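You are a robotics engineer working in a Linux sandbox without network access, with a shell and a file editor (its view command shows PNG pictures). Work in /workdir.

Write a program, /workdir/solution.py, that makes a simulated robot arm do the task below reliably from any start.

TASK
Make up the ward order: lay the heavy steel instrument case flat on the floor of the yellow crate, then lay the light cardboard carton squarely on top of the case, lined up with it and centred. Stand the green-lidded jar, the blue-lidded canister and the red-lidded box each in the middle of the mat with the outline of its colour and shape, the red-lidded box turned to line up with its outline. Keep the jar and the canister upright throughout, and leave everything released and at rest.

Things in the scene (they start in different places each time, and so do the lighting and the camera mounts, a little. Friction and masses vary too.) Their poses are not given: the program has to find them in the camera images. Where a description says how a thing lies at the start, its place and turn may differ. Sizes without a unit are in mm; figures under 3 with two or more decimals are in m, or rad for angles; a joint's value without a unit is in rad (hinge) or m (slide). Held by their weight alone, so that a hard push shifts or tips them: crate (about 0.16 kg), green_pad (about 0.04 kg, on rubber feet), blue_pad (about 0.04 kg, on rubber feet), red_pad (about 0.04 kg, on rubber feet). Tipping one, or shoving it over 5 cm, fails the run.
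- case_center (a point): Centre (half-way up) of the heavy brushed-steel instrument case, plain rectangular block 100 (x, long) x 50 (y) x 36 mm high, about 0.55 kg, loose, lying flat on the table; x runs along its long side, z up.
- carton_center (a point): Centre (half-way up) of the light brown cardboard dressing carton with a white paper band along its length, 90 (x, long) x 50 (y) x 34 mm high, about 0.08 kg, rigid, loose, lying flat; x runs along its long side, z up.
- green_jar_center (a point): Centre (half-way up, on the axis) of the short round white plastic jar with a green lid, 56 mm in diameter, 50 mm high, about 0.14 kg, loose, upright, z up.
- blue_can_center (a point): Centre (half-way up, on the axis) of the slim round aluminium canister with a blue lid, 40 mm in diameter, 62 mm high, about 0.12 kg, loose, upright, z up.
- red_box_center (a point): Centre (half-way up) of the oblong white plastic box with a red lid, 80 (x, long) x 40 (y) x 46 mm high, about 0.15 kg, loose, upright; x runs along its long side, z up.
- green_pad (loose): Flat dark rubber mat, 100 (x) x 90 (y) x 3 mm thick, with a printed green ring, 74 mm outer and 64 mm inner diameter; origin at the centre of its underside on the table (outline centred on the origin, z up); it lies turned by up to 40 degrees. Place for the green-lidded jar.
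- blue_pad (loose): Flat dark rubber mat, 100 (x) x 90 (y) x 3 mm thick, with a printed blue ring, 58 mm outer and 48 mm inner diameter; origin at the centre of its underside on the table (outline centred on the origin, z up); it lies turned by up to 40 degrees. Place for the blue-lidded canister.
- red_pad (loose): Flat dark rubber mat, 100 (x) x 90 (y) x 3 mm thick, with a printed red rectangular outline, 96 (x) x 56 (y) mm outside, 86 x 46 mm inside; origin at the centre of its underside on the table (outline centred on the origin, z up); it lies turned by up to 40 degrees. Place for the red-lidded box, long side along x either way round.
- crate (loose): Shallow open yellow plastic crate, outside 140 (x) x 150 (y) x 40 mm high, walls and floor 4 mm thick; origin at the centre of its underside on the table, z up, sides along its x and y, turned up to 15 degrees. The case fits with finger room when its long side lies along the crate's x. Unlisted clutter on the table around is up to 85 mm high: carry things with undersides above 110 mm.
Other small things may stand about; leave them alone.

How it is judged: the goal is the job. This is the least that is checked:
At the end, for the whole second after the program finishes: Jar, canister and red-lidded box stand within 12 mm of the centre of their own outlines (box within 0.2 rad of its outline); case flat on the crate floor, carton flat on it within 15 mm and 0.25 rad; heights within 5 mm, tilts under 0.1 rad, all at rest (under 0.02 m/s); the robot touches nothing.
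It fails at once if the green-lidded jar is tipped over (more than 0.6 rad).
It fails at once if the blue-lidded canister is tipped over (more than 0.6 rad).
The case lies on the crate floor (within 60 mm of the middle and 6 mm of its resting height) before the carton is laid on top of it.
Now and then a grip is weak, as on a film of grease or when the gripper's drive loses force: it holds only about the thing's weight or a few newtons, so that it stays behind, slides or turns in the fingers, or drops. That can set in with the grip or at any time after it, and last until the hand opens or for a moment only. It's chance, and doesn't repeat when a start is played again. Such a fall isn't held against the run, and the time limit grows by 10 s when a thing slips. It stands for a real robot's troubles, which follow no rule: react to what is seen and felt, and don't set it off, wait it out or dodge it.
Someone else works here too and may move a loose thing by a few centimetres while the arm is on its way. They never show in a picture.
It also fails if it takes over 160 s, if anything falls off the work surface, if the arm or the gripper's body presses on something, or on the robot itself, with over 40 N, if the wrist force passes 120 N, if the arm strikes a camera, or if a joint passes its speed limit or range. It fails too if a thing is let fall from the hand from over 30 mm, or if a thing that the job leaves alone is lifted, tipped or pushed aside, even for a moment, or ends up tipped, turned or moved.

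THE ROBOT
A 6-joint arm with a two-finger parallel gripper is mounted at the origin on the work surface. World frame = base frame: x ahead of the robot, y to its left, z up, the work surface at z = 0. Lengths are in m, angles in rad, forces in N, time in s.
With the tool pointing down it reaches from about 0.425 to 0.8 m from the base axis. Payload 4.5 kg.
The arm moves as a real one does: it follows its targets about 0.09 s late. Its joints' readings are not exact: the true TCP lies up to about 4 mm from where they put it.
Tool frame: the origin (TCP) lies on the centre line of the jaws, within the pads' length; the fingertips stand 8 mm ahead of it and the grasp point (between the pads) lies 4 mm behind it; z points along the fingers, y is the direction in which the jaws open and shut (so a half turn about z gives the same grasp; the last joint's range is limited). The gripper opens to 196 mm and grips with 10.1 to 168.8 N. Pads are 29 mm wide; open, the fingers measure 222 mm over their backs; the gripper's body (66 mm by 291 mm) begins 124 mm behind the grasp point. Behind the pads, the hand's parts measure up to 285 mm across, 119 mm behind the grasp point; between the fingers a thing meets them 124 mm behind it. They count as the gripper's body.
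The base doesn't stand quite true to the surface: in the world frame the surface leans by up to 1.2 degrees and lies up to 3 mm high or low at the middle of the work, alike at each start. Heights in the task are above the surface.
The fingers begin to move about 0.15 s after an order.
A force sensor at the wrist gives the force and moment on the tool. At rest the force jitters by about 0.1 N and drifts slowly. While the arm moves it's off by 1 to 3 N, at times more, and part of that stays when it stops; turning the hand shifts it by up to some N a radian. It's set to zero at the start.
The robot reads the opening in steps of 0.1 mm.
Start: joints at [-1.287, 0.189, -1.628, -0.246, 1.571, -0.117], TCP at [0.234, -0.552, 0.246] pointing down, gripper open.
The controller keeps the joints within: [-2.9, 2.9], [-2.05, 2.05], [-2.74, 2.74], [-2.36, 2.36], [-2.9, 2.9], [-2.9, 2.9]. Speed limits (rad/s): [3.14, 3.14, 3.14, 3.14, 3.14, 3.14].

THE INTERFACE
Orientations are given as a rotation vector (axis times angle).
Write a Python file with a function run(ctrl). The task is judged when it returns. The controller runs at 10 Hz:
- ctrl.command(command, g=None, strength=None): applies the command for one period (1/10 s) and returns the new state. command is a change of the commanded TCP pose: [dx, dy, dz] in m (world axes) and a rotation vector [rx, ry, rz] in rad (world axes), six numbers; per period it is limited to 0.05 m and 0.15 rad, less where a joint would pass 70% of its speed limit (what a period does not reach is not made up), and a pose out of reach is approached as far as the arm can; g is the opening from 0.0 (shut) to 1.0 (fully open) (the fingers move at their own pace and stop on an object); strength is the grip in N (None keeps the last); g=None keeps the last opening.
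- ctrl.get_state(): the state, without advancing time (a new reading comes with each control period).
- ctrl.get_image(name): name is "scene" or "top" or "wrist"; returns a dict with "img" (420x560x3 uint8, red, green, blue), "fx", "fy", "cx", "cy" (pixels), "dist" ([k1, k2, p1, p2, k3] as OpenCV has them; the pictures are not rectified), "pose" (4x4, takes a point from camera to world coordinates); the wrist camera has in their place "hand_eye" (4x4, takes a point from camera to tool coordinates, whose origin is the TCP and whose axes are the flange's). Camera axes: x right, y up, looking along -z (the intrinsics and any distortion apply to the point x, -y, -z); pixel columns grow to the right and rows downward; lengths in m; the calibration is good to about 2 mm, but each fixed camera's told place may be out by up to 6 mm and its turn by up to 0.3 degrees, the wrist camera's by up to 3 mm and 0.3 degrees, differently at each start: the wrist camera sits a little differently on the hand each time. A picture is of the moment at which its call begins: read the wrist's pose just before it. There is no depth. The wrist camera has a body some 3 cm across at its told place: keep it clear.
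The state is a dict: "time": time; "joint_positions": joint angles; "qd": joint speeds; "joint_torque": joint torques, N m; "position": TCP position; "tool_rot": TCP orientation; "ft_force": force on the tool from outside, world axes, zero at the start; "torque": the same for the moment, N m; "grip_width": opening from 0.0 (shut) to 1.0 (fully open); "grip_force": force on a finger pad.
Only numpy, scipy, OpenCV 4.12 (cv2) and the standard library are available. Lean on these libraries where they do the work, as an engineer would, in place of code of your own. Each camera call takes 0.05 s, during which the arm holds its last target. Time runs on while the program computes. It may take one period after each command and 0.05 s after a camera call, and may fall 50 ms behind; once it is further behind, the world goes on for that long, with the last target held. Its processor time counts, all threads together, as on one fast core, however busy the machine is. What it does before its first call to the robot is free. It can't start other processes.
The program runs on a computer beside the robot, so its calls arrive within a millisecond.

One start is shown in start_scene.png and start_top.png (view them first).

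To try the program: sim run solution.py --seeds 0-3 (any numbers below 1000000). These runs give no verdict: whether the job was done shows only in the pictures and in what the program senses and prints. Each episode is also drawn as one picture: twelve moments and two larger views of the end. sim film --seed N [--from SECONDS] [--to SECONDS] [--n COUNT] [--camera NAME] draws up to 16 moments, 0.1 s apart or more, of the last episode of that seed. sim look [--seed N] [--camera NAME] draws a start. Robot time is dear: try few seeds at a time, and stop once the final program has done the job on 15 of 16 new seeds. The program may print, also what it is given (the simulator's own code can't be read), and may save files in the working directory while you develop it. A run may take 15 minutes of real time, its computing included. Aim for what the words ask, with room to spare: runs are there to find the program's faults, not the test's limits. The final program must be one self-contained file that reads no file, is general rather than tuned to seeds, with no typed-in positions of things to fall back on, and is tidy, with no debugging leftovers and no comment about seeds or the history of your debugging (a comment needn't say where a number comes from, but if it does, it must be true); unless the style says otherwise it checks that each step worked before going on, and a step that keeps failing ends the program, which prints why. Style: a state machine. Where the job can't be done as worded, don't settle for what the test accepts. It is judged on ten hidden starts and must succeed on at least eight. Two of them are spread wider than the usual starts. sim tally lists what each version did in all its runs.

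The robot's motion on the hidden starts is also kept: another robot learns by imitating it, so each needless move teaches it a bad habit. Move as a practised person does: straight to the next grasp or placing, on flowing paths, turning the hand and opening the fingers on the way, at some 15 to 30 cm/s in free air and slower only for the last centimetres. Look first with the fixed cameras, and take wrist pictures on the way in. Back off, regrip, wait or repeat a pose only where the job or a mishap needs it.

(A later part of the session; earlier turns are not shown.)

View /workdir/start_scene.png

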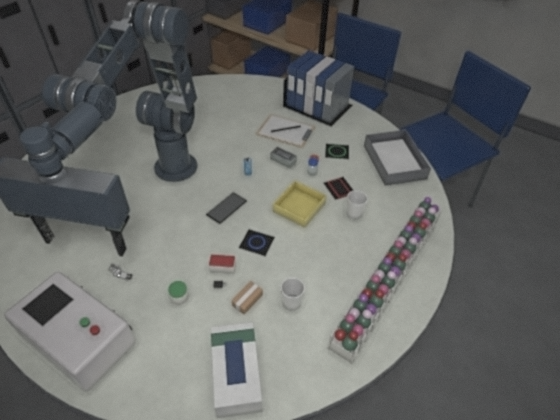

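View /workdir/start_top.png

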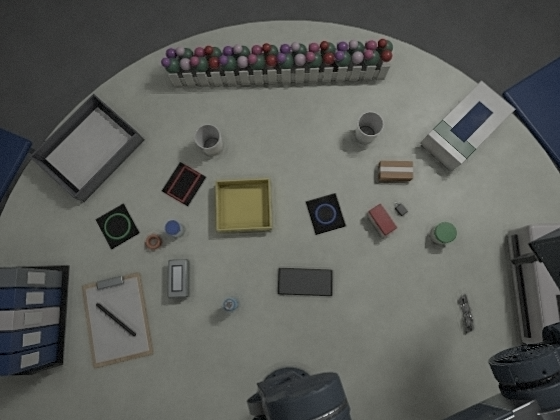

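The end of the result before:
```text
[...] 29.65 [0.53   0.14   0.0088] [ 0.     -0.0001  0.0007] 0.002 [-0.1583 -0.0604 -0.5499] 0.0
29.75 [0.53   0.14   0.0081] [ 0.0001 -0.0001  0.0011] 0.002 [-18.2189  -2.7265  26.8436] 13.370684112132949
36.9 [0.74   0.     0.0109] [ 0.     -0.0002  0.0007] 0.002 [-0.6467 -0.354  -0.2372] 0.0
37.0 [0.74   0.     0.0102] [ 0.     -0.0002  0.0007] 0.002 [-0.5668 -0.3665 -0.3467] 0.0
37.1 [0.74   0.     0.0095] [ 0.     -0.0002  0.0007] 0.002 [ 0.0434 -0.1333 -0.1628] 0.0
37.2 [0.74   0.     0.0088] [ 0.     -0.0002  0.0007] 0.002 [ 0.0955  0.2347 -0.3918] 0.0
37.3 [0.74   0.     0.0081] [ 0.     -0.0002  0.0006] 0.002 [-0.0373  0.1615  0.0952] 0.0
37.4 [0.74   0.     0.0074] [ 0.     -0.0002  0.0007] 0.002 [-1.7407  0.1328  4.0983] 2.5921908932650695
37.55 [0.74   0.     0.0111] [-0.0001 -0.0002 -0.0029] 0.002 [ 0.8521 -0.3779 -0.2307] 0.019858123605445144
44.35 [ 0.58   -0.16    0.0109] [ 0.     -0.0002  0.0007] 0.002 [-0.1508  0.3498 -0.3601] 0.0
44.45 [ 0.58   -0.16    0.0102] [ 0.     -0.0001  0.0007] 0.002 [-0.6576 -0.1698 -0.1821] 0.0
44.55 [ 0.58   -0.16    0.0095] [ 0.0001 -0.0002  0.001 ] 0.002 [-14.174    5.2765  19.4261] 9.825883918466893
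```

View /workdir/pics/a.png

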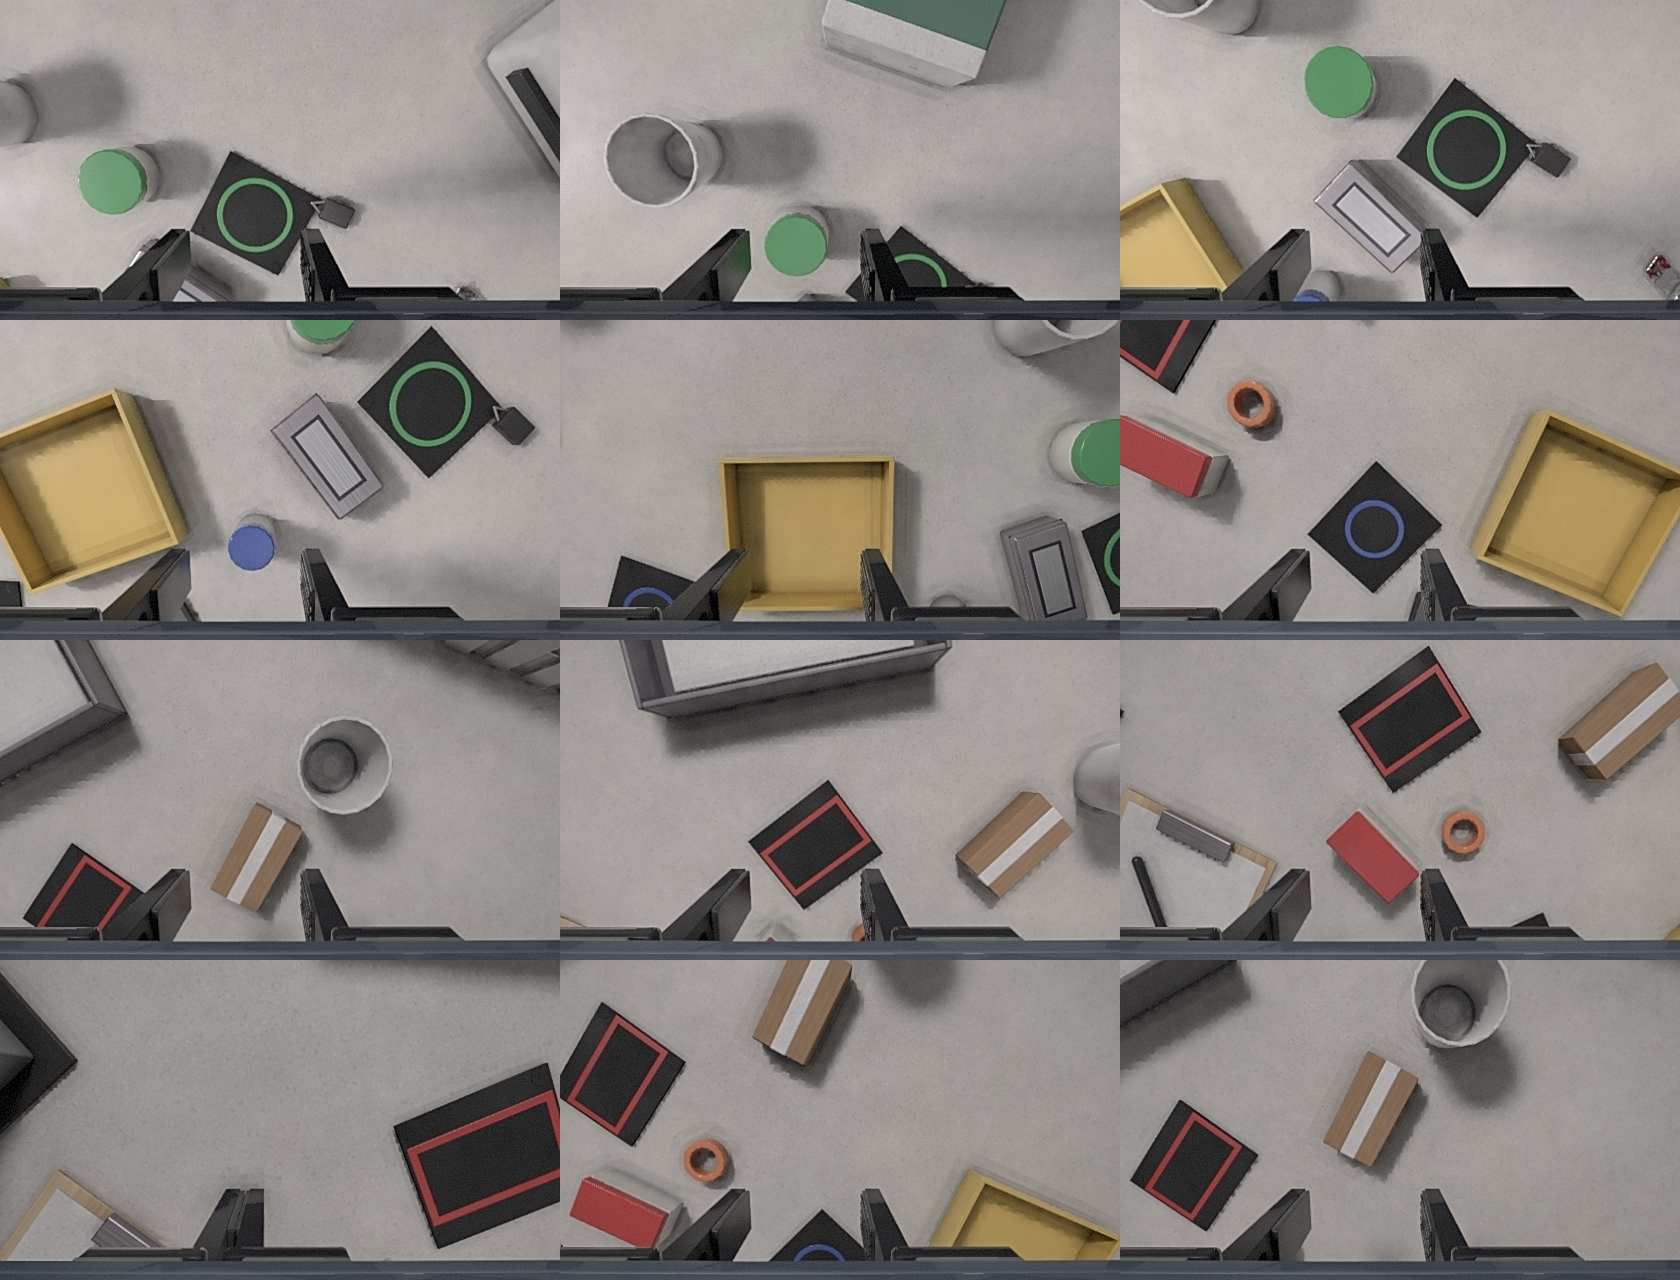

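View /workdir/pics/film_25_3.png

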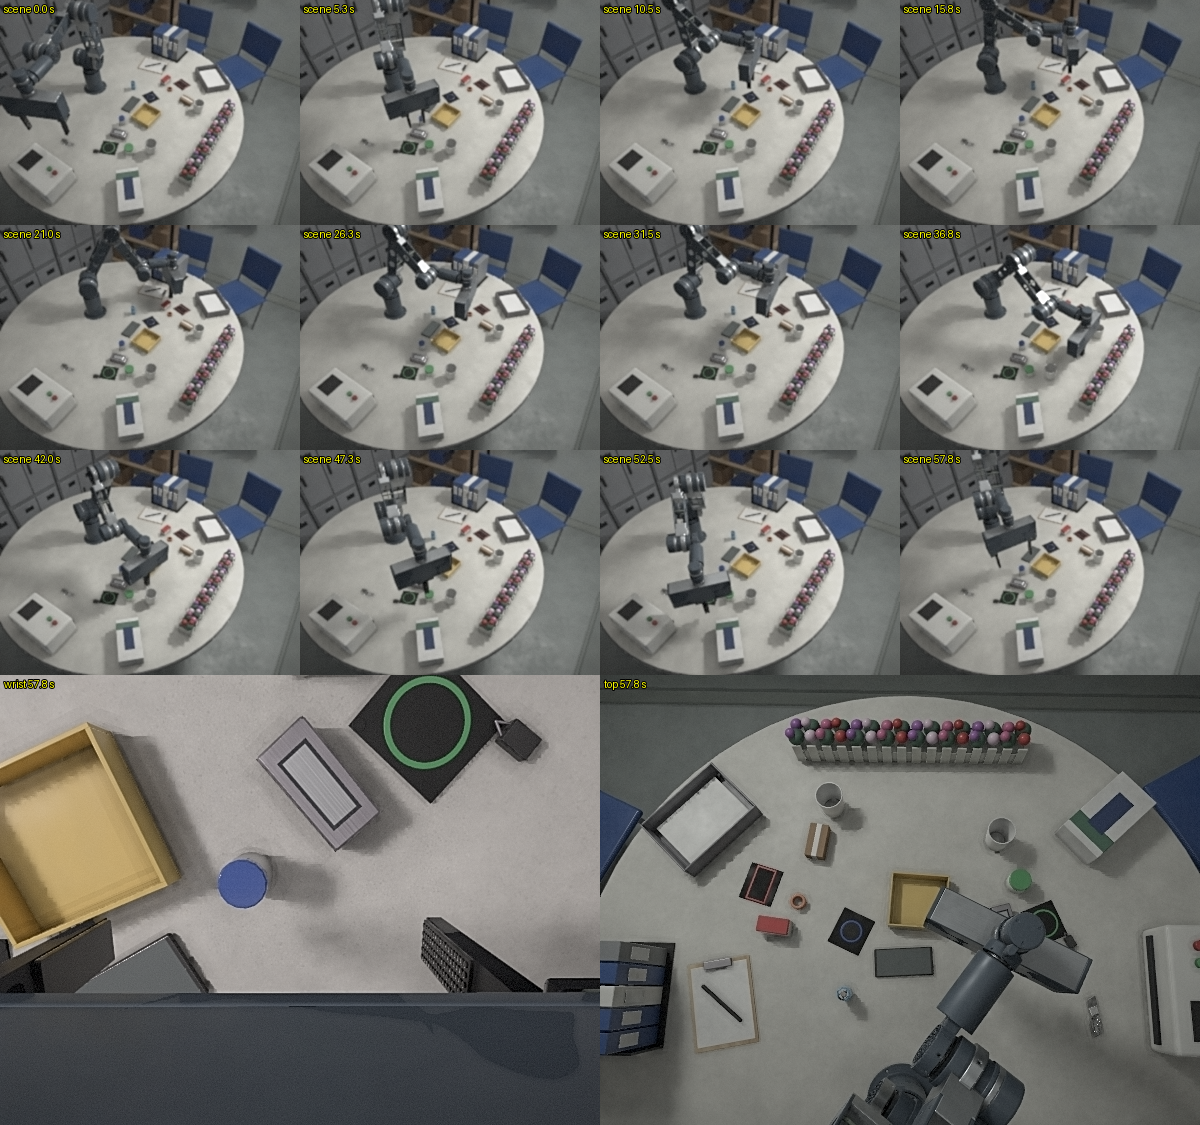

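```bash
cd /workdir; cat > dev/o.py <<'E'
import pickle,cv2,numpy as np
from scipy.spatial.transform import Rotation as R
log,pics=pickle.load(open('data/explore.pkl','rb'))
pp={p[0]:p for p in pics}
def ortho(tag,x,y,z,yaw=0,res=0.0003,n=440):
    _,s,c=pp[tag]; T=np.eye(4);T[:3,:3]=R.from_rotvec(s['tool_rot']).as_matrix();T[:3,3]=s['position'];T=T@c['hand_eye']
    a=(np.arange(n)-n/2)*res; A,B=np.meshgrid(a,-a)
    P=np.stack([x+A*np.cos(yaw)-B*np.sin(yaw),y+A*np.sin(yaw)+B*np.cos(yaw),np.full_like(A,z+0.002)],-1)
    q=(P-T[:3,3])@T[:3,:3]; u=q[...,0]/-q[...,2]; v=q[...,1]/q[...,2]
    f=1+c['dist'][0]*(u*u+v*v)
    im=cv2.remap(c['img'],(c['cx']+c['fx']*u*f).astype('f4'),(c['cy']+c['fy']*v*f).astype('f4'),cv2.INTER_CUBIC)
    for k in range(-6,7):
        i=int(n/2+k*0.01/res); im[i,:8]=255; im[:8,i]=255
    return im
ims=[ortho('case',.433,-.26,.036,0.22),ortho('can',.433,-.26,.036,0.22),ortho('crate',.433,-.26,.036,0.22),ortho('carton',.648,.235,.034,-0.1),
ortho('red_pad',.648,.235,.034,-0.1),ortho('box',.418,.332,.046,1.5),ortho('blue_pad',.418,.332,.046,1.5),ortho('jar',.54,-.325,.05),ortho('crate',.54,-.325,.05),ortho('can',.395,-.17,.062),ortho('red_pad',.533,.384,.003,-0.25),ortho('crate',.49,-.04,.04,0,0.0004)]
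cv2.imwrite('pics/a.png',np.vstack([np.hstack(ims[i*4:i*4+4]) for i in range(3)])[...,::-1])
E
python3 dev/o.py
```

View /workdir/pics/a.png

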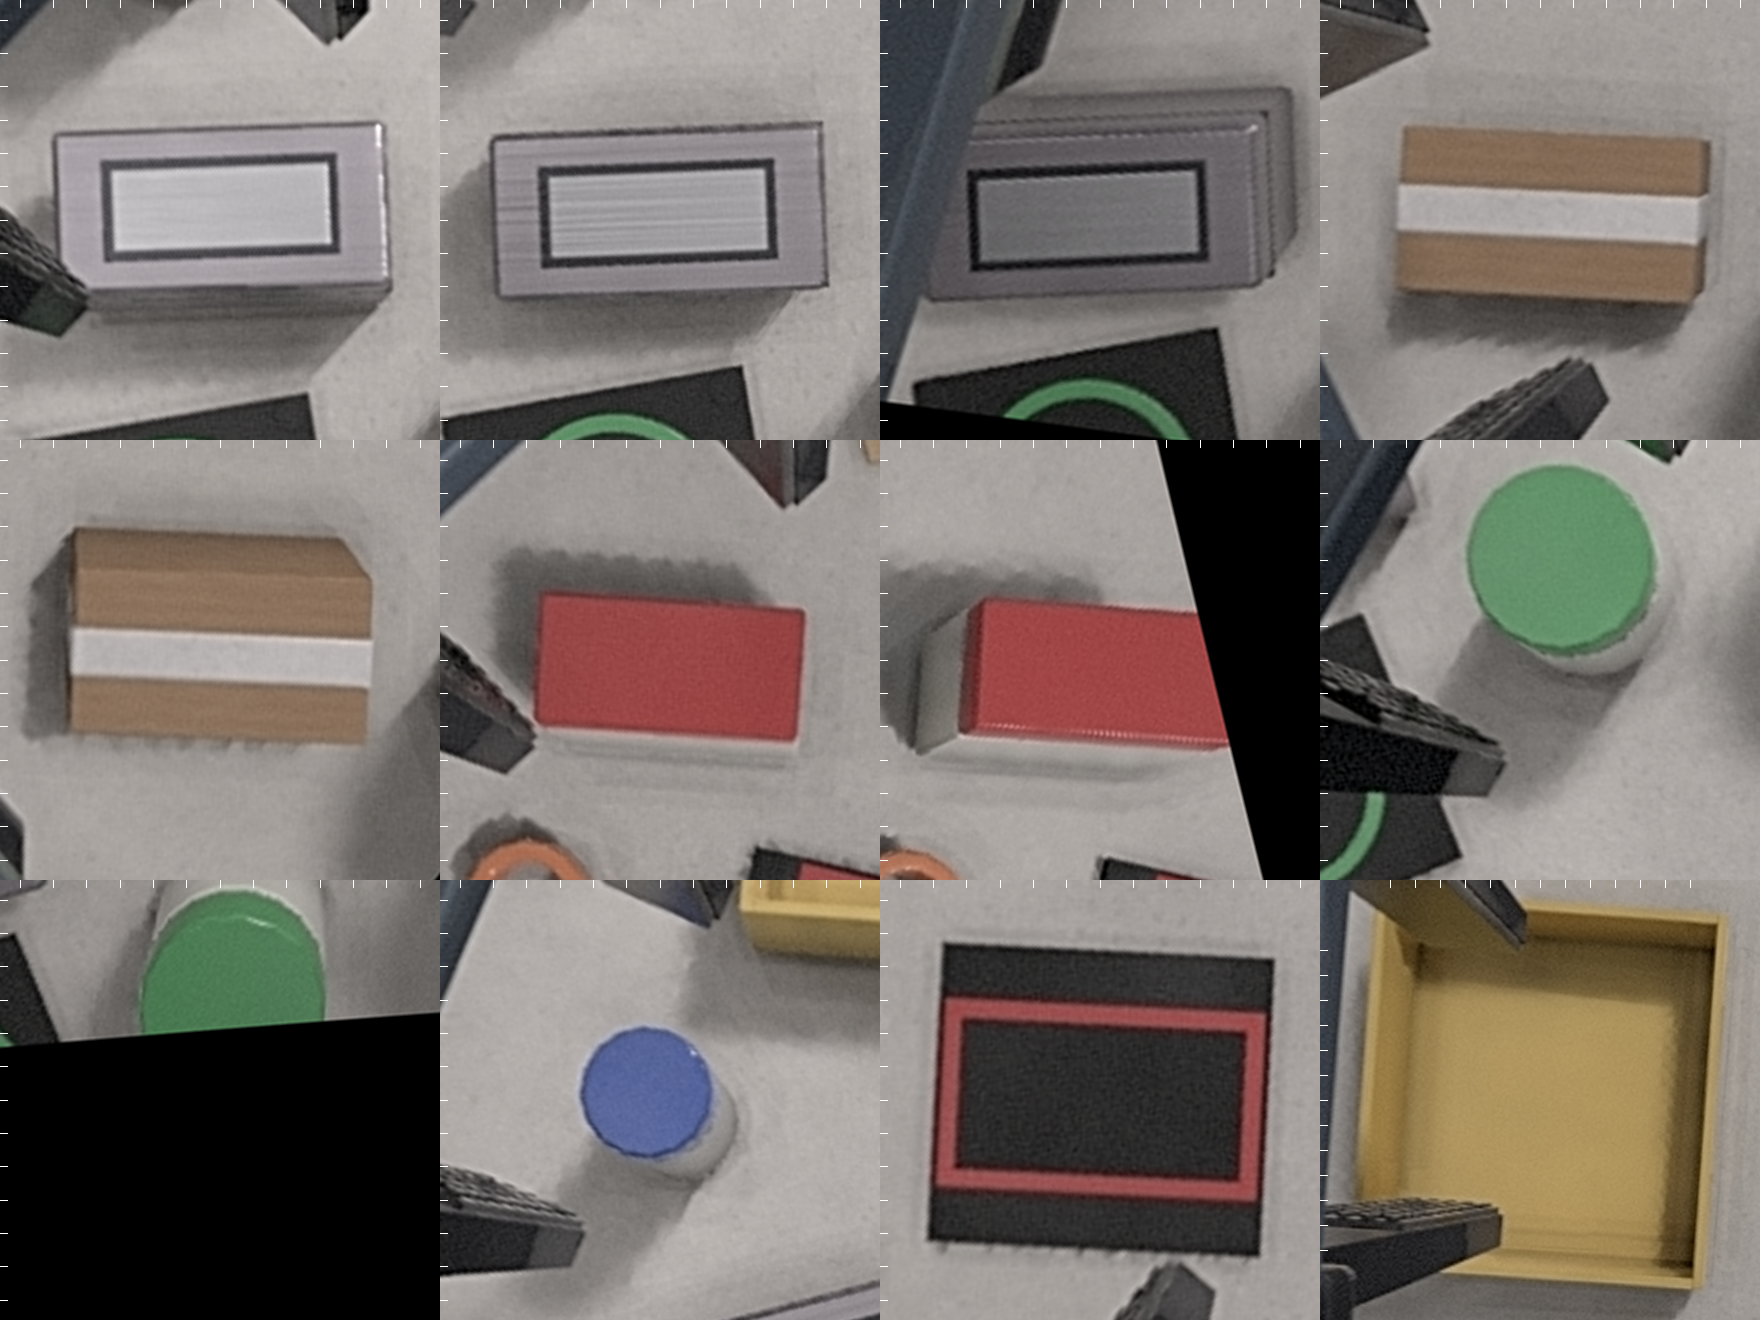

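```bash
cd /workdir; cat > dev/p1_vision.py <<'E'
"""Make up the ward order: case and carton into the crate, jar, canister and box onto their mats.

Things are found by fitting their known outlines to the fixed cameras' pictures and are followed
with the wrist camera on the way in. A state machine (class Job) picks and places them one by one.
Unless said otherwise, poses are (x, y, z, yaw) in the surface frame, whose z = 0 is the table top.
"""
import itertools
from dataclasses import dataclass
from enum import Enum, auto

import cv2
import numpy as np
from scipy.optimize import least_squares
from scipy.spatial.transform import Rotation

cv2.setNumThreads(1)

# ---------------------------------------------------------------- cell and hand

TICK = 0.1
STROKE = 0.196          # full opening of the jaws
TIP = 0.008             # fingertips ahead of the TCP
FINGER_WIDTH = 0.029
FINGER_THICKNESS = 0.013
REACH = (0.33, 0.90)    # distances from the base at which things are looked for


def transform(rotation, position):
    matrix = np.eye(4)
    matrix[:3, :3], matrix[:3, 3] = rotation.as_matrix(), position
    return matrix


# The table top in the robot's world frame, measured by touching it with the fingertips.
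SURFACE = transform(Rotation.from_rotvec([-0.0047, 0.0085, 0.0]), [0.0, 0.0, 0.0068])
# Half turn between the tool frame and the hand frame, which has z up and shuts its jaws along y.
FLIP = np.diag([1.0, -1.0, -1.0, 1.0])


def wrap(angle, period=2 * np.pi):
    return (angle + period / 2) % period - period / 2


def turn(yaw):
    return np.array([[np.cos(yaw), -np.sin(yaw)], [np.sin(yaw), np.cos(yaw)]])


def place_points(points, pose):
    """Points given in a thing's own frame, in the frame of its pose."""
    return np.c_[points[:, :2] @ turn(pose[3]).T, points[:, 2]] + pose[:3]


# ---------------------------------------------------------------- what the things look like

# Directions in log-RGB space, in which shading and white balance only add a constant.
DARK = (-1 / 3, -1 / 3, -1 / 3)
GREEN = (-0.7, 1.0, -0.3)
BLUE = (-0.7, -0.3, 1.0)
RED = (1.0, -1.3, 0.3)
WARM = (0.7, 0.3, -1.0)
PALE = (-0.7, -0.3, 1.0)


def circle(diameter, count=40):
    """Points on an outline, and their outward normals."""
    angles = np.linspace(0, 2 * np.pi, count, endpoint=False)
    normals = np.c_[np.cos(angles), np.sin(angles)]
    return normals * diameter / 2, normals


def rectangle(length, width, along=12, across=8):
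    """Points on an outline, and their outward normals."""
    xs, ys = (np.linspace(-0.42, 0.42, n) * side for n, side in ((along, length), (across, width)))
    points = np.r_[np.c_[xs, np.full(along, width / 2)], np.c_[np.full(across, length / 2), ys]]
    normals = np.r_[np.tile([0.0, 1.0], (along, 1)), np.tile([1.0, 0.0], (across, 1))]
    return np.r_[points, -points], np.r_[normals, -normals]


@dataclass
class Mark:
    """A visible contour: the rim of a patch of colour, or a line of that colour if line > 0."""
    outline: tuple
    height: float
    colour: tuple           # None for a rim that may be lighter or darker than its surroundings
    contrast: float         # the contrast at which a point counts as fully seen
    depth: float = 0.0      # how far the patch goes on down the sides
    line: float = 0.0       # width of the line

    def contour(self, pose, eye):
        """Points and normals of the contour as it shows from the place eye."""
        points, normals = self.outline
        points = place_points(np.c_[points, np.full(len(points), self.height)], pose)
        normals = np.c_[normals @ turn(pose[3]).T, np.zeros(len(points))]
        points[np.sum((eye - points) * normals, axis=1) > 0, 2] -= self.depth
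        return points, normals


@dataclass(eq=False)
class Model:
    name: str
    size: tuple
    marks: list
    round: bool = False

    def footprint(self, margin=0.0):
        length, width = np.array(self.size[:2]) + 2 * margin
        if self.round:
            return circle(length, 16)[0]
        return np.array([[1, 1], [-1, 1], [-1, -1], [1, -1]]) * [length / 2, width / 2]

    def corners(self, pose, margin=0.0):
        flat = self.footprint(margin)
        levels = [np.c_[flat, np.full(len(flat), z)] for z in (0.0, self.size[2])]
        return place_points(np.vstack(levels), pose)


def mat(name, outline, colour):
    return Model(name, (0.100, 0.090, 0.003), [Mark(outline, 0.003, colour, 0.15, line=0.005),
                                               Mark(rectangle(0.100, 0.090, 8, 8), 0.003, DARK, 0.3, 0.003)])


CASE = Model("case", (0.100, 0.050, 0.036), [
    Mark(rectangle(0.068, 0.028, 16, 8), 0.036, DARK, 0.2, line=0.003),
    Mark(rectangle(0.099, 0.049, 8, 5), 0.036, None, 0.15)])
CARTON = Model("carton", (0.090, 0.050, 0.034), [
    Mark(rectangle(0.090, 0.0145, 12, 0), 0.034, PALE, 0.15),
    Mark(rectangle(0.090, 0.050, 10, 8), 0.034, None, 0.15, 0.034)])
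JAR = Model("jar", (0.056, 0.056, 0.050), [Mark(circle(0.056), 0.050, GREEN, 0.2, 0.010)], round=True)
CANISTER = Model("canister", (0.040, 0.040, 0.062), [Mark(circle(0.040), 0.062, BLUE, 0.2, 0.008)], round=True)
BOX = Model("box", (0.080, 0.040, 0.046), [Mark(rectangle(0.080, 0.040), 0.046, RED, 0.3, 0.008)])
CRATE = Model("crate", (0.140, 0.150, 0.040), [Mark(rectangle(0.140, 0.150, 16, 16), 0.040, WARM, 0.25, 0.040)])
GREEN_MAT = mat("green mat", circle(0.069), GREEN)
BLUE_MAT = mat("blue mat", circle(0.053), BLUE)
RED_MAT = mat("red mat", rectangle(0.091, 0.051), RED)
MODELS = (CRATE, GREEN_MAT, BLUE_MAT, RED_MAT, JAR, CANISTER, BOX, CARTON, CASE)


# ---------------------------------------------------------------- vision

class View:
    """An undistorted log-RGB picture, with its camera's pose and the parts that are hidden."""

    LOG = np.log(np.arange(256, dtype=np.float32) + 15)
    maps = {}

    def __init__(self, shot, camera_pose):
        self.intrinsics = np.array([[shot["fx"], 0, shot["cx"]], [0, shot["fy"], shot["cy"]], [0, 0, 1]])
        shape = shot["img"].shape[:2]
        key = (self.intrinsics.tobytes(), tuple(shot["dist"]))
        if key not in self.maps:
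            self.maps[key] = cv2.initUndistortRectifyMap(self.intrinsics, np.asarray(shot["dist"]), None,
                                                         self.intrinsics, shape[::-1], cv2.CV_16SC2)
        picture = cv2.remap(shot["img"], *self.maps[key], cv2.INTER_LINEAR, borderMode=cv2.BORDER_REPLICATE)
        self.picture = cv2.LUT(picture, self.LOG)
        self.clear = np.pad(np.ones((shape[0] - 8, shape[1] - 8), np.uint8), 4)
        self.put_camera(camera_pose)

    def put_camera(self, camera_pose):
        self.camera_pose, self.eye = camera_pose, camera_pose[:3, 3]
        self.projection = self.intrinsics @ (FLIP @ np.linalg.inv(camera_pose))[:3]

    def project(self, points):
        rays = points @ self.projection[:, :3].T + self.projection[:, 3]
        return rays[..., :2] / np.maximum(rays[..., 2:], 1e-3)

    def pixel_size(self, point):
        return np.linalg.norm(point[:3] - self.eye) / self.intrinsics[0, 0]

    def hide(self, corners):
        """Mark the convex solid with these corners as standing in the way."""
        cv2.fillConvexPoly(self.clear, cv2.convexHull(self.project(corners).round().astype(np.int32)), 0)

    def sample(self, points):
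        """Colours at a grid of points, and whether each point is in clear view."""
        pixels = self.project(points).astype(np.float32)
        return (cv2.remap(self.picture, pixels, None, cv2.INTER_LINEAR),
                cv2.remap(self.clear, pixels, None, cv2.INTER_NEAREST) > 0)

    def plan(self, corner, shape, step, z):
        """The picture laid on the level z, and its clear part; columns run along x, rows along y."""
        cells = np.array([[step, 0, corner[0]], [0, step, corner[1]], [0, 0, z], [0, 0, 1]])
        homography, size = self.projection @ cells, tuple(int(n) for n in shape)
        return (cv2.warpPerspective(self.picture, homography, size, flags=cv2.INTER_LINEAR | cv2.WARP_INVERSE_MAP,
                                    borderMode=cv2.BORDER_REPLICATE),
                cv2.warpPerspective(self.clear, homography, size, flags=cv2.INTER_NEAREST | cv2.WARP_INVERSE_MAP))


@dataclass
class Fit:
    pose: np.ndarray
    score: float        # share of the contour in clear view that was found
    seen: float         # share of the contour that is in clear view
    spread: float       # how loosely the points found pin the position down; 1 for a single point's worth

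    @property
    def good(self):
        return self.score > 0.6 and self.seen > 0.25 and self.spread < 0.6


def propose(view, model, centre, half_size, yaws, count):
    """The likeliest poses around centre, by correlating a plan view with the model's marks."""
    z = centre[2] + model.size[2]
    step = max(0.002, 0.85 * view.pixel_size(np.r_[centre[:2], z]))
    border = int(np.hypot(*model.size[:2]) / 2 / step) + 6
    half = np.round(np.asarray(half_size) / step).astype(int)
    origin = centre[:2] - half * step
    colours, clear = view.plan(origin - border * step, 2 * (half + border) + 1, step, z)
    clear = cv2.erode(clear, np.ones((3, 3), np.uint8))
    marks = [mark for mark in model.marks if mark.colour]
    layers = []
    for mark in marks:
        layer = cv2.transform(colours, np.float32([mark.colour]))
        layer = cv2.GaussianBlur(layer, (0, 0), 0.6) - cv2.GaussianBlur(layer, (0, 0), 2.5)
        layers.append(layer / (np.abs(layer) + 0.4 * mark.contrast) * clear)
    layers, scores = cv2.merge(layers), []
    for yaw in yaws:
        kernel = np.zeros((2 * border + 1, 2 * border + 1, len(marks)), np.float32)
        for index, mark in enumerate(marks):
            points, normals = mark.contour(np.r_[centre[:3], yaw], view.eye)
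            points = view.eye + (points - view.eye) * (z - view.eye[2]) / (points[:, 2:] - view.eye[2])
            taps = ((-2, -0.5), (0, 1), (2, -0.5)) if mark.line else ((-1.3, 0.7), (1.3, -0.7))
            for offset, weight in taps:
                cells = ((points - centre[:3]) / step + offset * normals)[:, :2] + border
                cells = np.clip(cells.round().astype(int), 0, 2 * border)
                np.add.at(kernel[..., index], (cells[:, 1], cells[:, 0]), weight)
        scores.append(cv2.matchTemplate(layers, kernel, cv2.TM_CCORR))
    scores = np.array(scores)
    best, poses = scores.max(axis=0), []
    xs, ys = (origin[i] + step * np.arange(best.shape[1 - i]) for i in (0, 1))
    radius = np.hypot(xs[None], ys[:, None])
    best[(radius < REACH[0]) | (radius > REACH[1])] = -1e3
    for _ in range(count):
        column, row = cv2.minMaxLoc(best)[3]
        poses.append(np.array([xs[column], ys[row], centre[2], yaws[scores[:, row, column].argmax()]]))
        cv2.circle(best, (column, row), int(0.015 / step), -1e3, -1)
    return poses


def find_contour(view, model, pose, reach):
    """Look for the marks up to reach pixels to either side of where the pose puts them.

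    Returns, for the points in clear view: their places and normals, the offsets (m) along the
    normals at which the mark was found, its strength there (0 to 1), and the share of points in view.
    """
    pixel = view.pixel_size(pose)
    offsets = np.arange(-reach, reach + 0.1, 0.5)
    rows, total = [], 0
    for mark in model.marks:
        points, normals = mark.contour(pose, view.eye)
        total += len(points)
        sigma = max(0.8, 0.5 * mark.line / pixel)
        taps = np.arange(-int(5 * sigma), int(5 * sigma) + 1) * 0.5
        kernel = ((1 - (taps / sigma) ** 2) if mark.line else -taps) * np.exp(-0.5 * (taps / sigma) ** 2)
        kernel -= kernel.mean()
        kernel *= 2 / np.abs(kernel).sum()
        span = np.arange(-reach - taps[-1], reach + taps[-1] + 0.1, 0.5)
        colours, clear = view.sample(points[:, None] + normals[:, None] * (span * pixel)[:, None])
        response = cv2.filter2D(colours, -1, kernel[None])[:, len(taps) // 2:-(len(taps) // 2)]
        response = response @ mark.colour if mark.colour else np.abs(response).max(axis=2)
        peak = (response * (1 - 0.4 * (offsets / reach) ** 2)).argmax(axis=1).clip(1, len(offsets) - 2)
        before, at, after = (response[np.arange(len(points)), peak + k] for k in (-1, 0, 1))
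        fraction = np.clip(0.5 * (after - before) / np.maximum(2 * at - before - after, 1e-6), -1, 1)
        strength = np.clip(at / mark.contrast, 0, 1) * (np.abs(fraction) < 1)
        rows.append(np.c_[points, normals, (offsets[peak] + 0.5 * fraction) * pixel, strength][clear.all(axis=1)])
    rows = np.vstack(rows)
    return rows[:, :3], rows[:, 3:6], rows[:, 6], rows[:, 7], len(rows) / total


def refine(view, model, pose, free_height=False):
    """Fit the pose to the contour in the picture."""
    pose, pixel = np.array(pose, float), view.pixel_size(pose)
    stiffness = np.diag([0.05, 0.05, 0.05 if free_height else 1e3, 1e3 if model.round else 0.05])
    lever = model.size[0] / 2
    for reach in (max(3.0, round(0.005 / pixel)), 3.0, 2.5):
        points, normals, offsets, strength, seen = find_contour(view, model, pose, reach)
        if strength.sum() < 5:
            return Fit(pose, 0.0, seen, np.inf)
        arms, sight = (points - pose[:3]) / lever, view.eye - points
        jacobian = np.c_[normals[:, :2], -np.sum(normals * sight, axis=1) / sight[:, 2],
                         arms[:, 0] * normals[:, 1] - arms[:, 1] * normals[:, 0]]
        design = np.r_[jacobian * strength[:, None], stiffness]
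        wanted = np.r_[offsets / pixel * strength, np.zeros(4)]
        change = least_squares(lambda x: design @ x - wanted, np.zeros(4), lambda x: design, loss="cauchy",
                               f_scale=0.25 * reach, xtol=1e-2, ftol=1e-2, max_nfev=8).x
        pose += change * pixel / [1, 1, 1, lever]
    found = strength * np.exp(-(np.abs(offsets / pixel - jacobian @ change) / 1.3) ** 4)
    weakest = np.linalg.eigvalsh((normals[:, :2].T * found) @ normals[:, :2])[0]
    return Fit(pose, found.mean(), seen, max(weakest, 1e-6) ** -0.5)


def yaws_about(model, yaw, half_range):
    return [yaw] if model.round else yaw + np.arange(-half_range, half_range + 1e-6, 0.15)


def locate(view, model, pose, distance, half_range):
    """The best fit within distance and half_range of the pose expected."""
    starts = propose(view, model, pose, (distance, distance), yaws_about(model, pose[3], half_range), 2)
    return max((refine(view, model, start) for start in starts), key=lambda fit: fit.score * fit.seen ** 0.5)


def search(top, scene, model, z=0.0):
    """Find a thing anywhere within reach in the top view, with the scene view as a second witness."""
    half_range = 0.45 if model is CRATE else 1.5
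    ranked = []
    for start in propose(top, model, np.array([0.55, 0.0, z]), (0.35, 0.68), yaws_about(model, 0.0, half_range), 4):
        fit = refine(top, model, propose(top, model, start, (0.015, 0.015), yaws_about(model, start[3], 0.15), 1)[0])
        if fit.score > 0.4:
            witness = refine(scene, model, propose(scene, model, fit.pose, (0.02, 0.02), [fit.pose[3]], 1)[0])
            ranked.append((fit.score * fit.seen + 0.5 * witness.score, fit, witness))
    ranked.sort(key=lambda entry: -entry[0])
    return ranked
E
cat > dev/t1.py <<'E'
import sys,pickle,time; sys.path.insert(0,'dev')
from p1_vision import *
np.set_printoptions(precision=4,suppress=True,linewidth=170)
S=np.linalg.inv(SURFACE); out=[];res={}
for i in range(24):
    d=pickle.load(open(f'data/start{i}.pkl','rb')); t=time.process_time()
    top,scene=(View(d[n],S@d[n]['pose']) for n in('top','scene'))
    im=cv2.resize(d['top']['img'],None,fx=2,fy=2,interpolation=cv2.INTER_CUBIC); line=''
    for m in MODELS:
        r=search(top,scene,m)
        if not r: line+=' %s NONE'%m.name; continue
        f=r[0][1]; res[i,m.name]=(f.pose,r[0][2].pose)
        o=[x for x in r if np.linalg.norm(x[1].pose[:2]-f.pose[:2])>0.01]
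        line+=' | %.2f %.2f (%s)'%(f.score,r[0][2].score,'%.2f %.2f'%(o[0][1].score,o[0][2].score) if o else '         ')
        for mk in m.marks:
            for p in top.project(mk.contour(f.pose,top.eye)[0]): cv2.circle(im,tuple((p*2+.5).round().astype(int)),1,(255,0,255),-1)
    print(i,line,round(time.process_time()-t,2)); out.append(im[180:660,120:1020])
pickle.dump(res,open('data/res.pkl','wb'))
for k in range(3): cv2.imwrite(f'pics/m{k}.png',np.vstack([np.hstack(out[k*8+i*2:k*8+i*2+2]) for i in range(4)])[...,::-1])
E
python3 dev/t1.py
```

```text
0  | 0.58 0.31 (0.57 0.31) | 0.52 0.39 (0.45 0.39) | 0.49 0.40 (0.48 0.41) | 0.51 0.40 (0.51 0.35) | 0.69 0.38 (         ) | 0.84 0.62 (0.61 0.16) | 0.83 0.17 (         ) | 0.94 0.70 (         ) | 0.89 0.88 (0.58 0.88) 4.9
1  | 0.58 0.48 (0.56 0.48) | 0.50 0.37 (0.46 0.34) | 0.51 0.41 (0.53 0.37) | 0.53 0.41 (0.52 0.41) | 0.67 0.34 (         ) | 0.75 0.56 (0.52 0.11) | 0.95 0.45 (         ) | 0.90 0.49 (0.66 0.49) | 0.88 0.74 (0.47 0.45) 4.99
2  | 0.67 0.41 (         ) | 0.51 0.34 (0.46 0.39) | 0.52 0.33 (0.50 0.36) | 0.59 0.39 (0.53 0.45) | 0.69 0.31 (         ) | 0.94 0.51 (         ) | 0.92 0.45 (0.42 0.26) | 0.87 0.77 (         ) | 0.98 0.63 (0.58 0.10) 4.81
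3  | 0.72 0.33 (         ) | 0.50 0.35 (0.45 0.31) | 0.49 0.28 (0.44 0.35) | 0.52 0.42 (0.46 0.32) | 0.70 0.58 (         ) | 0.72 0.56 (         ) | 0.85 0.44 (         ) | 0.86 0.64 (         ) | 0.98 0.66 (0.48 0.17) 4.84
4  | 0.49 0.36 (         ) | 0.53 0.45 (0.45 0.43) | 0.52 0.45 (0.44 0.40) | 0.56 0.47 (0.53 0.47) | 0.58 0.30 (         ) | 0.71 0.44 (0.41 0.00) | 0.89 0.45 (0.40 0.18) | 0.94 0.73 (0.48 0.38) | 0.81 0.53 (0.55 0.39) 5.45
5  | 0.63 0.42 (         ) | 0.52 0.40 (0.47 0.41) | 0.51 0.41 (0.45 0.41) | 0.57 0.39 (0.53 0.45) | 0.69 0.25 (         ) | 0.84 0.52 (0.61 0.36) | 0.92 0.46 (0.41 0.16) | 0.88 0.80 (         ) | 0.85 0.72 (0.53 0.06) 5.25
6  crate NONE | 0.49 0.37 (0.46 0.40) | 0.48 0.36 (0.46 0.34) | 0.53 0.35 (0.51 0.37) | 0.48 0.33 (         ) | 0.67 0.46 (         ) | 0.69 0.60 (         ) | 0.82 0.78 (0.44 0.40) | 0.95 0.40 (0.48 0.26) 4.75
7  | 0.72 0.33 (         ) | 0.52 0.41 (0.43 0.41) | 0.50 0.41 (0.44 0.42) | 0.55 0.41 (0.52 0.41) | 0.65 0.35 (         ) | 0.94 0.62 (0.44 0.17) | 0.95 0.37 (         ) | 0.94 0.72 (0.71 0.72) | 0.94 0.81 (0.46 0.39) 4.73
8  | 0.56 0.27 (0.47 0.27) | 0.50 0.41 (0.49 0.33) | 0.51 0.34 (0.45 0.42) | 0.54 0.44 (0.59 0.34) | 0.68 0.38 (0.42 0.00) | 0.72 0.41 (0.49 0.00) | 0.93 0.44 (0.46 0.00) | 0.92 0.50 (0.49 0.41) | 0.88 0.55 (0.62 0.12) 5.03
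9  | 0.71 0.46 (0.60 0.45) | 0.49 0.37 (0.45 0.40) | 0.48 0.43 (0.49 0.39) | 0.50 0.46 (0.52 0.36) | 0.66 0.50 (         ) | 0.95 0.54 (0.63 0.23) | 0.73 0.36 (         ) | 0.78 0.75 (0.41 0.38) | 0.91 0.57 (0.45 0.57) 4.96
10  | 0.50 0.27 (0.49 0.27) | 0.51 0.39 (0.44 0.45) | 0.51 0.40 (0.44 0.44) | 0.55 0.41 (0.48 0.45) | 0.62 0.22 (         ) | 0.91 0.36 (0.42 0.13) | 0.78 0.48 (         ) | 0.78 0.71 (         ) | 0.91 0.42 (0.45 0.25) 4.89
11  | 0.57 0.36 (0.53 0.36) | 0.51 0.42 (0.50 0.33) | 0.56 0.32 (0.49 0.43) | 0.53 0.42 (0.52 0.41) | 0.68 0.37 (         ) | 0.92 0.53 (0.42 0.00) | 0.87 0.40 (         ) | 0.88 0.53 (0.44 0.46) | 0.86 0.54 (0.53 0.39) 4.86
12  | 0.71 0.32 (         ) | 0.51 0.31 (0.47 0.34) | 0.51 0.35 (0.51 0.33) | 0.56 0.37 (0.50 0.40) | 0.63 0.40 (         ) | 0.97 0.59 (         ) | 0.87 0.43 (         ) | 0.48 0.37 (0.51 0.10) | 0.95 0.41 (0.64 0.19) 5.02
13  | 0.52 0.43 (         ) | 0.50 0.33 (0.46 0.39) | 0.46 0.36 (0.47 0.34) | 0.51 0.34 (0.48 0.41) | 0.58 0.38 (         ) | 0.43 0.49 (0.54 0.19) | 0.71 0.57 (         ) | 0.72 0.71 (0.45 0.28) | 0.98 0.40 (0.50 0.46) 5.02
14  | 0.77 0.30 (         ) | 0.50 0.37 (0.45 0.44) | 0.50 0.45 (0.50 0.38) | 0.58 0.40 (0.54 0.45) | 0.73 0.42 (         ) | 0.94 0.53 (         ) | 0.95 0.58 (0.41 0.00) | 0.82 0.76 (0.56 0.38) | 0.92 0.48 (0.66 0.08) 4.75
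15  | 0.50 0.29 (         ) | 0.48 0.36 (0.45 0.33) | 0.48 0.37 (0.45 0.33) | 0.48 0.39 (0.47 0.35) | 0.57 0.28 (         ) | 0.84 0.55 (         ) | 0.71 0.41 (         ) | 0.80 0.70 (         ) | 0.97 0.61 (0.50 0.22) 4.85
16  | 0.61 0.35 (         ) | 0.52 0.31 (0.46 0.33) | 0.56 0.37 (0.52 0.32) | 0.56 0.33 (0.50 0.39) | 0.65 0.36 (         ) | 0.96 0.70 (0.46 0.37) | 0.93 0.54 (0.44 0.13) | 0.90 0.65 (0.50 0.44) | 0.91 0.78 (0.51 0.32) 4.72
17  | 0.46 0.41 (0.44 0.41) | 0.45 0.40 (0.48 0.31) | 0.45 0.39 (0.46 0.32) | 0.49 0.44 (0.51 0.29) | 0.62 0.47 (         ) | 0.71 0.43 (         ) | 0.69 0.44 (         ) | 0.82 0.60 (         ) | 0.76 0.71 (0.43 0.30) 4.67
18  crate NONE | 0.52 0.39 (0.53 0.27) | 0.48 0.41 (0.52 0.33) | 0.59 0.43 (0.56 0.46) | 0.69 0.34 (         ) | 0.95 0.70 (0.43 0.00) | 0.84 0.33 (         ) | 0.90 0.69 (         ) | 0.90 0.51 (         ) 4.69
19  | 0.61 0.37 (         ) | 0.49 0.36 (0.46 0.42) | 0.48 0.38 (0.50 0.33) | 0.49 0.48 (0.48 0.37) | 0.52 0.32 (         ) | 0.96 0.55 (0.50 0.23) | 0.59 0.36 (         ) | 0.88 0.69 (0.54 0.18) | 0.85 0.51 (0.47 0.24) 4.65
20  | 0.54 0.34 (0.47 0.33) | 0.54 0.30 (0.46 0.36) | 0.51 0.33 (0.51 0.32) | 0.57 0.36 (0.47 0.41) | 0.72 0.34 (         ) | 0.58 0.47 (0.56 0.32) | 0.65 0.48 (0.42 0.25) | 0.85 0.50 (0.46 0.38) | 0.86 0.49 (0.45 0.16) 4.77
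21  | 0.53 0.39 (         ) | 0.45 0.42 (0.47 0.28) | 0.50 0.32 (0.45 0.41) | 0.49 0.45 (0.52 0.32) | 0.46 0.27 (         ) | 0.56 0.50 (         ) | 0.87 0.59 (         ) | 0.92 0.62 (0.69 0.62) | 0.84 0.66 (0.46 0.10) 4.71
22  | 0.76 0.28 (         ) | 0.52 0.44 (0.46 0.43) | 0.50 0.44 (0.46 0.44) | 0.58 0.46 (0.53 0.45) | 0.67 0.37 (         ) | 0.92 0.44 (0.41 0.00) | 0.94 0.48 (0.40 0.18) | 0.75 0.60 (         ) | 0.98 0.49 (0.53 0.27) 4.71
23  | 0.70 0.30 (0.42 0.35) | 0.48 0.44 (0.44 0.43) | 0.47 0.43 (0.45 0.43) | 0.51 0.44 (0.45 0.45) | 0.67 0.41 (         ) | 0.94 0.64 (         ) | 0.57 0.44 (         ) | 0.84 0.58 (0.51 0.38) | 0.95 0.49 (0.63 0.00) 4.73
```

```bash
cd /workdir; cat > dev/t2.py <<'E'
import sys,pickle,time,cProfile,pstats; sys.path.insert(0,'dev')
from p1_vision import *
np.set_printoptions(precision=2,suppress=True,linewidth=190)
S=np.linalg.inv(SURFACE)
d=pickle.load(open(f'data/start6.pkl','rb'))
top,scene=(View(d[n],S@d[n]['pose']) for n in('top','scene'))
p=cProfile.Profile();p.enable()
for m in MODELS: search(top,scene,m)
p.disable();pstats.Stats(p).sort_stats('tottime').print_stats(8)
print(d['top']['img'][165,270:300].T)
print(d['top']['img'][233,85:125].T)
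print(d['top']['img'][222,330:360].T)
cv2.imwrite('pics/a.png',cv2.resize(d['top']['img'][110:290,70:470],None,fx=4,fy=4,interpolation=cv2.INTER_NEAREST)[...,::-1])
E
python3 dev/t2.py
```

View /workdir/pics/m0.png

```text
         237303 function calls (237255 primitive calls) in 6.328 seconds

   Ordered by: internal time
   List reduced from 214 to 8 due to restriction <8>

   ncalls  tottime  percall  cumtime  percall filename:lineno(function)
      248    5.331    0.021    5.331    0.021 {matchTemplate}
    17306    0.141    0.000    0.142    0.000 {built-in method numpy.array}
       66    0.079    0.001    5.835    0.088 /workdir/dev/p1_vision.py:200(propose)
      132    0.073    0.001    0.073    0.001 {warpPerspective}
      171    0.046    0.000    0.206    0.001 /workdir/dev/p1_vision.py:239(find_contour)
      184    0.037    0.000    0.037    0.000 {GaussianBlur}
     5948    0.036    0.000    0.036    0.000 {method 'reduce' of 'numpy.ufunc' objects}


[[121 118 116 115 111 112 113 110 113 101  94  98 106 107 105 109 110 110 114 113 111 111 111 112 112 110 110 109 112 110]
 [121 118 116 115 111 111 111 106 108  94  87  90  98  99  97 101 102 102 105 105 103 103 103 104 104 102 102 101 103 102]
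 [117 114 112 111 105 103  99  89  85  67  57  58  66  66  63  68  68  67  71  70  67  67  67  68  68  66  66  65  67  66]]
[[131  72  22  25  26  26  32  82  60  21  26  28  32  32  33  33  33  31  37  32  37  34  32  33  36  34  37  37  35  32  27  40  72  71  38  28  32  29  38 119]
 [131  72  23  27  30  33  44  96  74  32  33  32  34  33  34  34  33  31  37  32  37  34  32  33  36  34  37  38  37  36  35  53  87  86  49  35  36  30  38 118]
 [129  70  21  25  26  26  34  83  62  22  27  29  32  32  33  33  33  30  36  31  36  34  31  33  36  33  36  37  35  32  27  41  74  73  39  28  32  27  36 116]]
[[ 90  96  95  87  69  63  59  62  62  61  65  64  65  64  62  65  66  62  64  67  60  65  66  66  91 114 116 117 117 121]
 [ 92  99 101  96  83  81  79  84  85  84  88  88  88  87  86  89  90  86  88  90  83  87  85  81 101 120 120 119 118 122]
 [ 88  94  94  86  70  64  61  65  64  64  67  67  68  67  65  68  69  65  67  69  63  67  68  67  91 113 115 115 116 119]]
```

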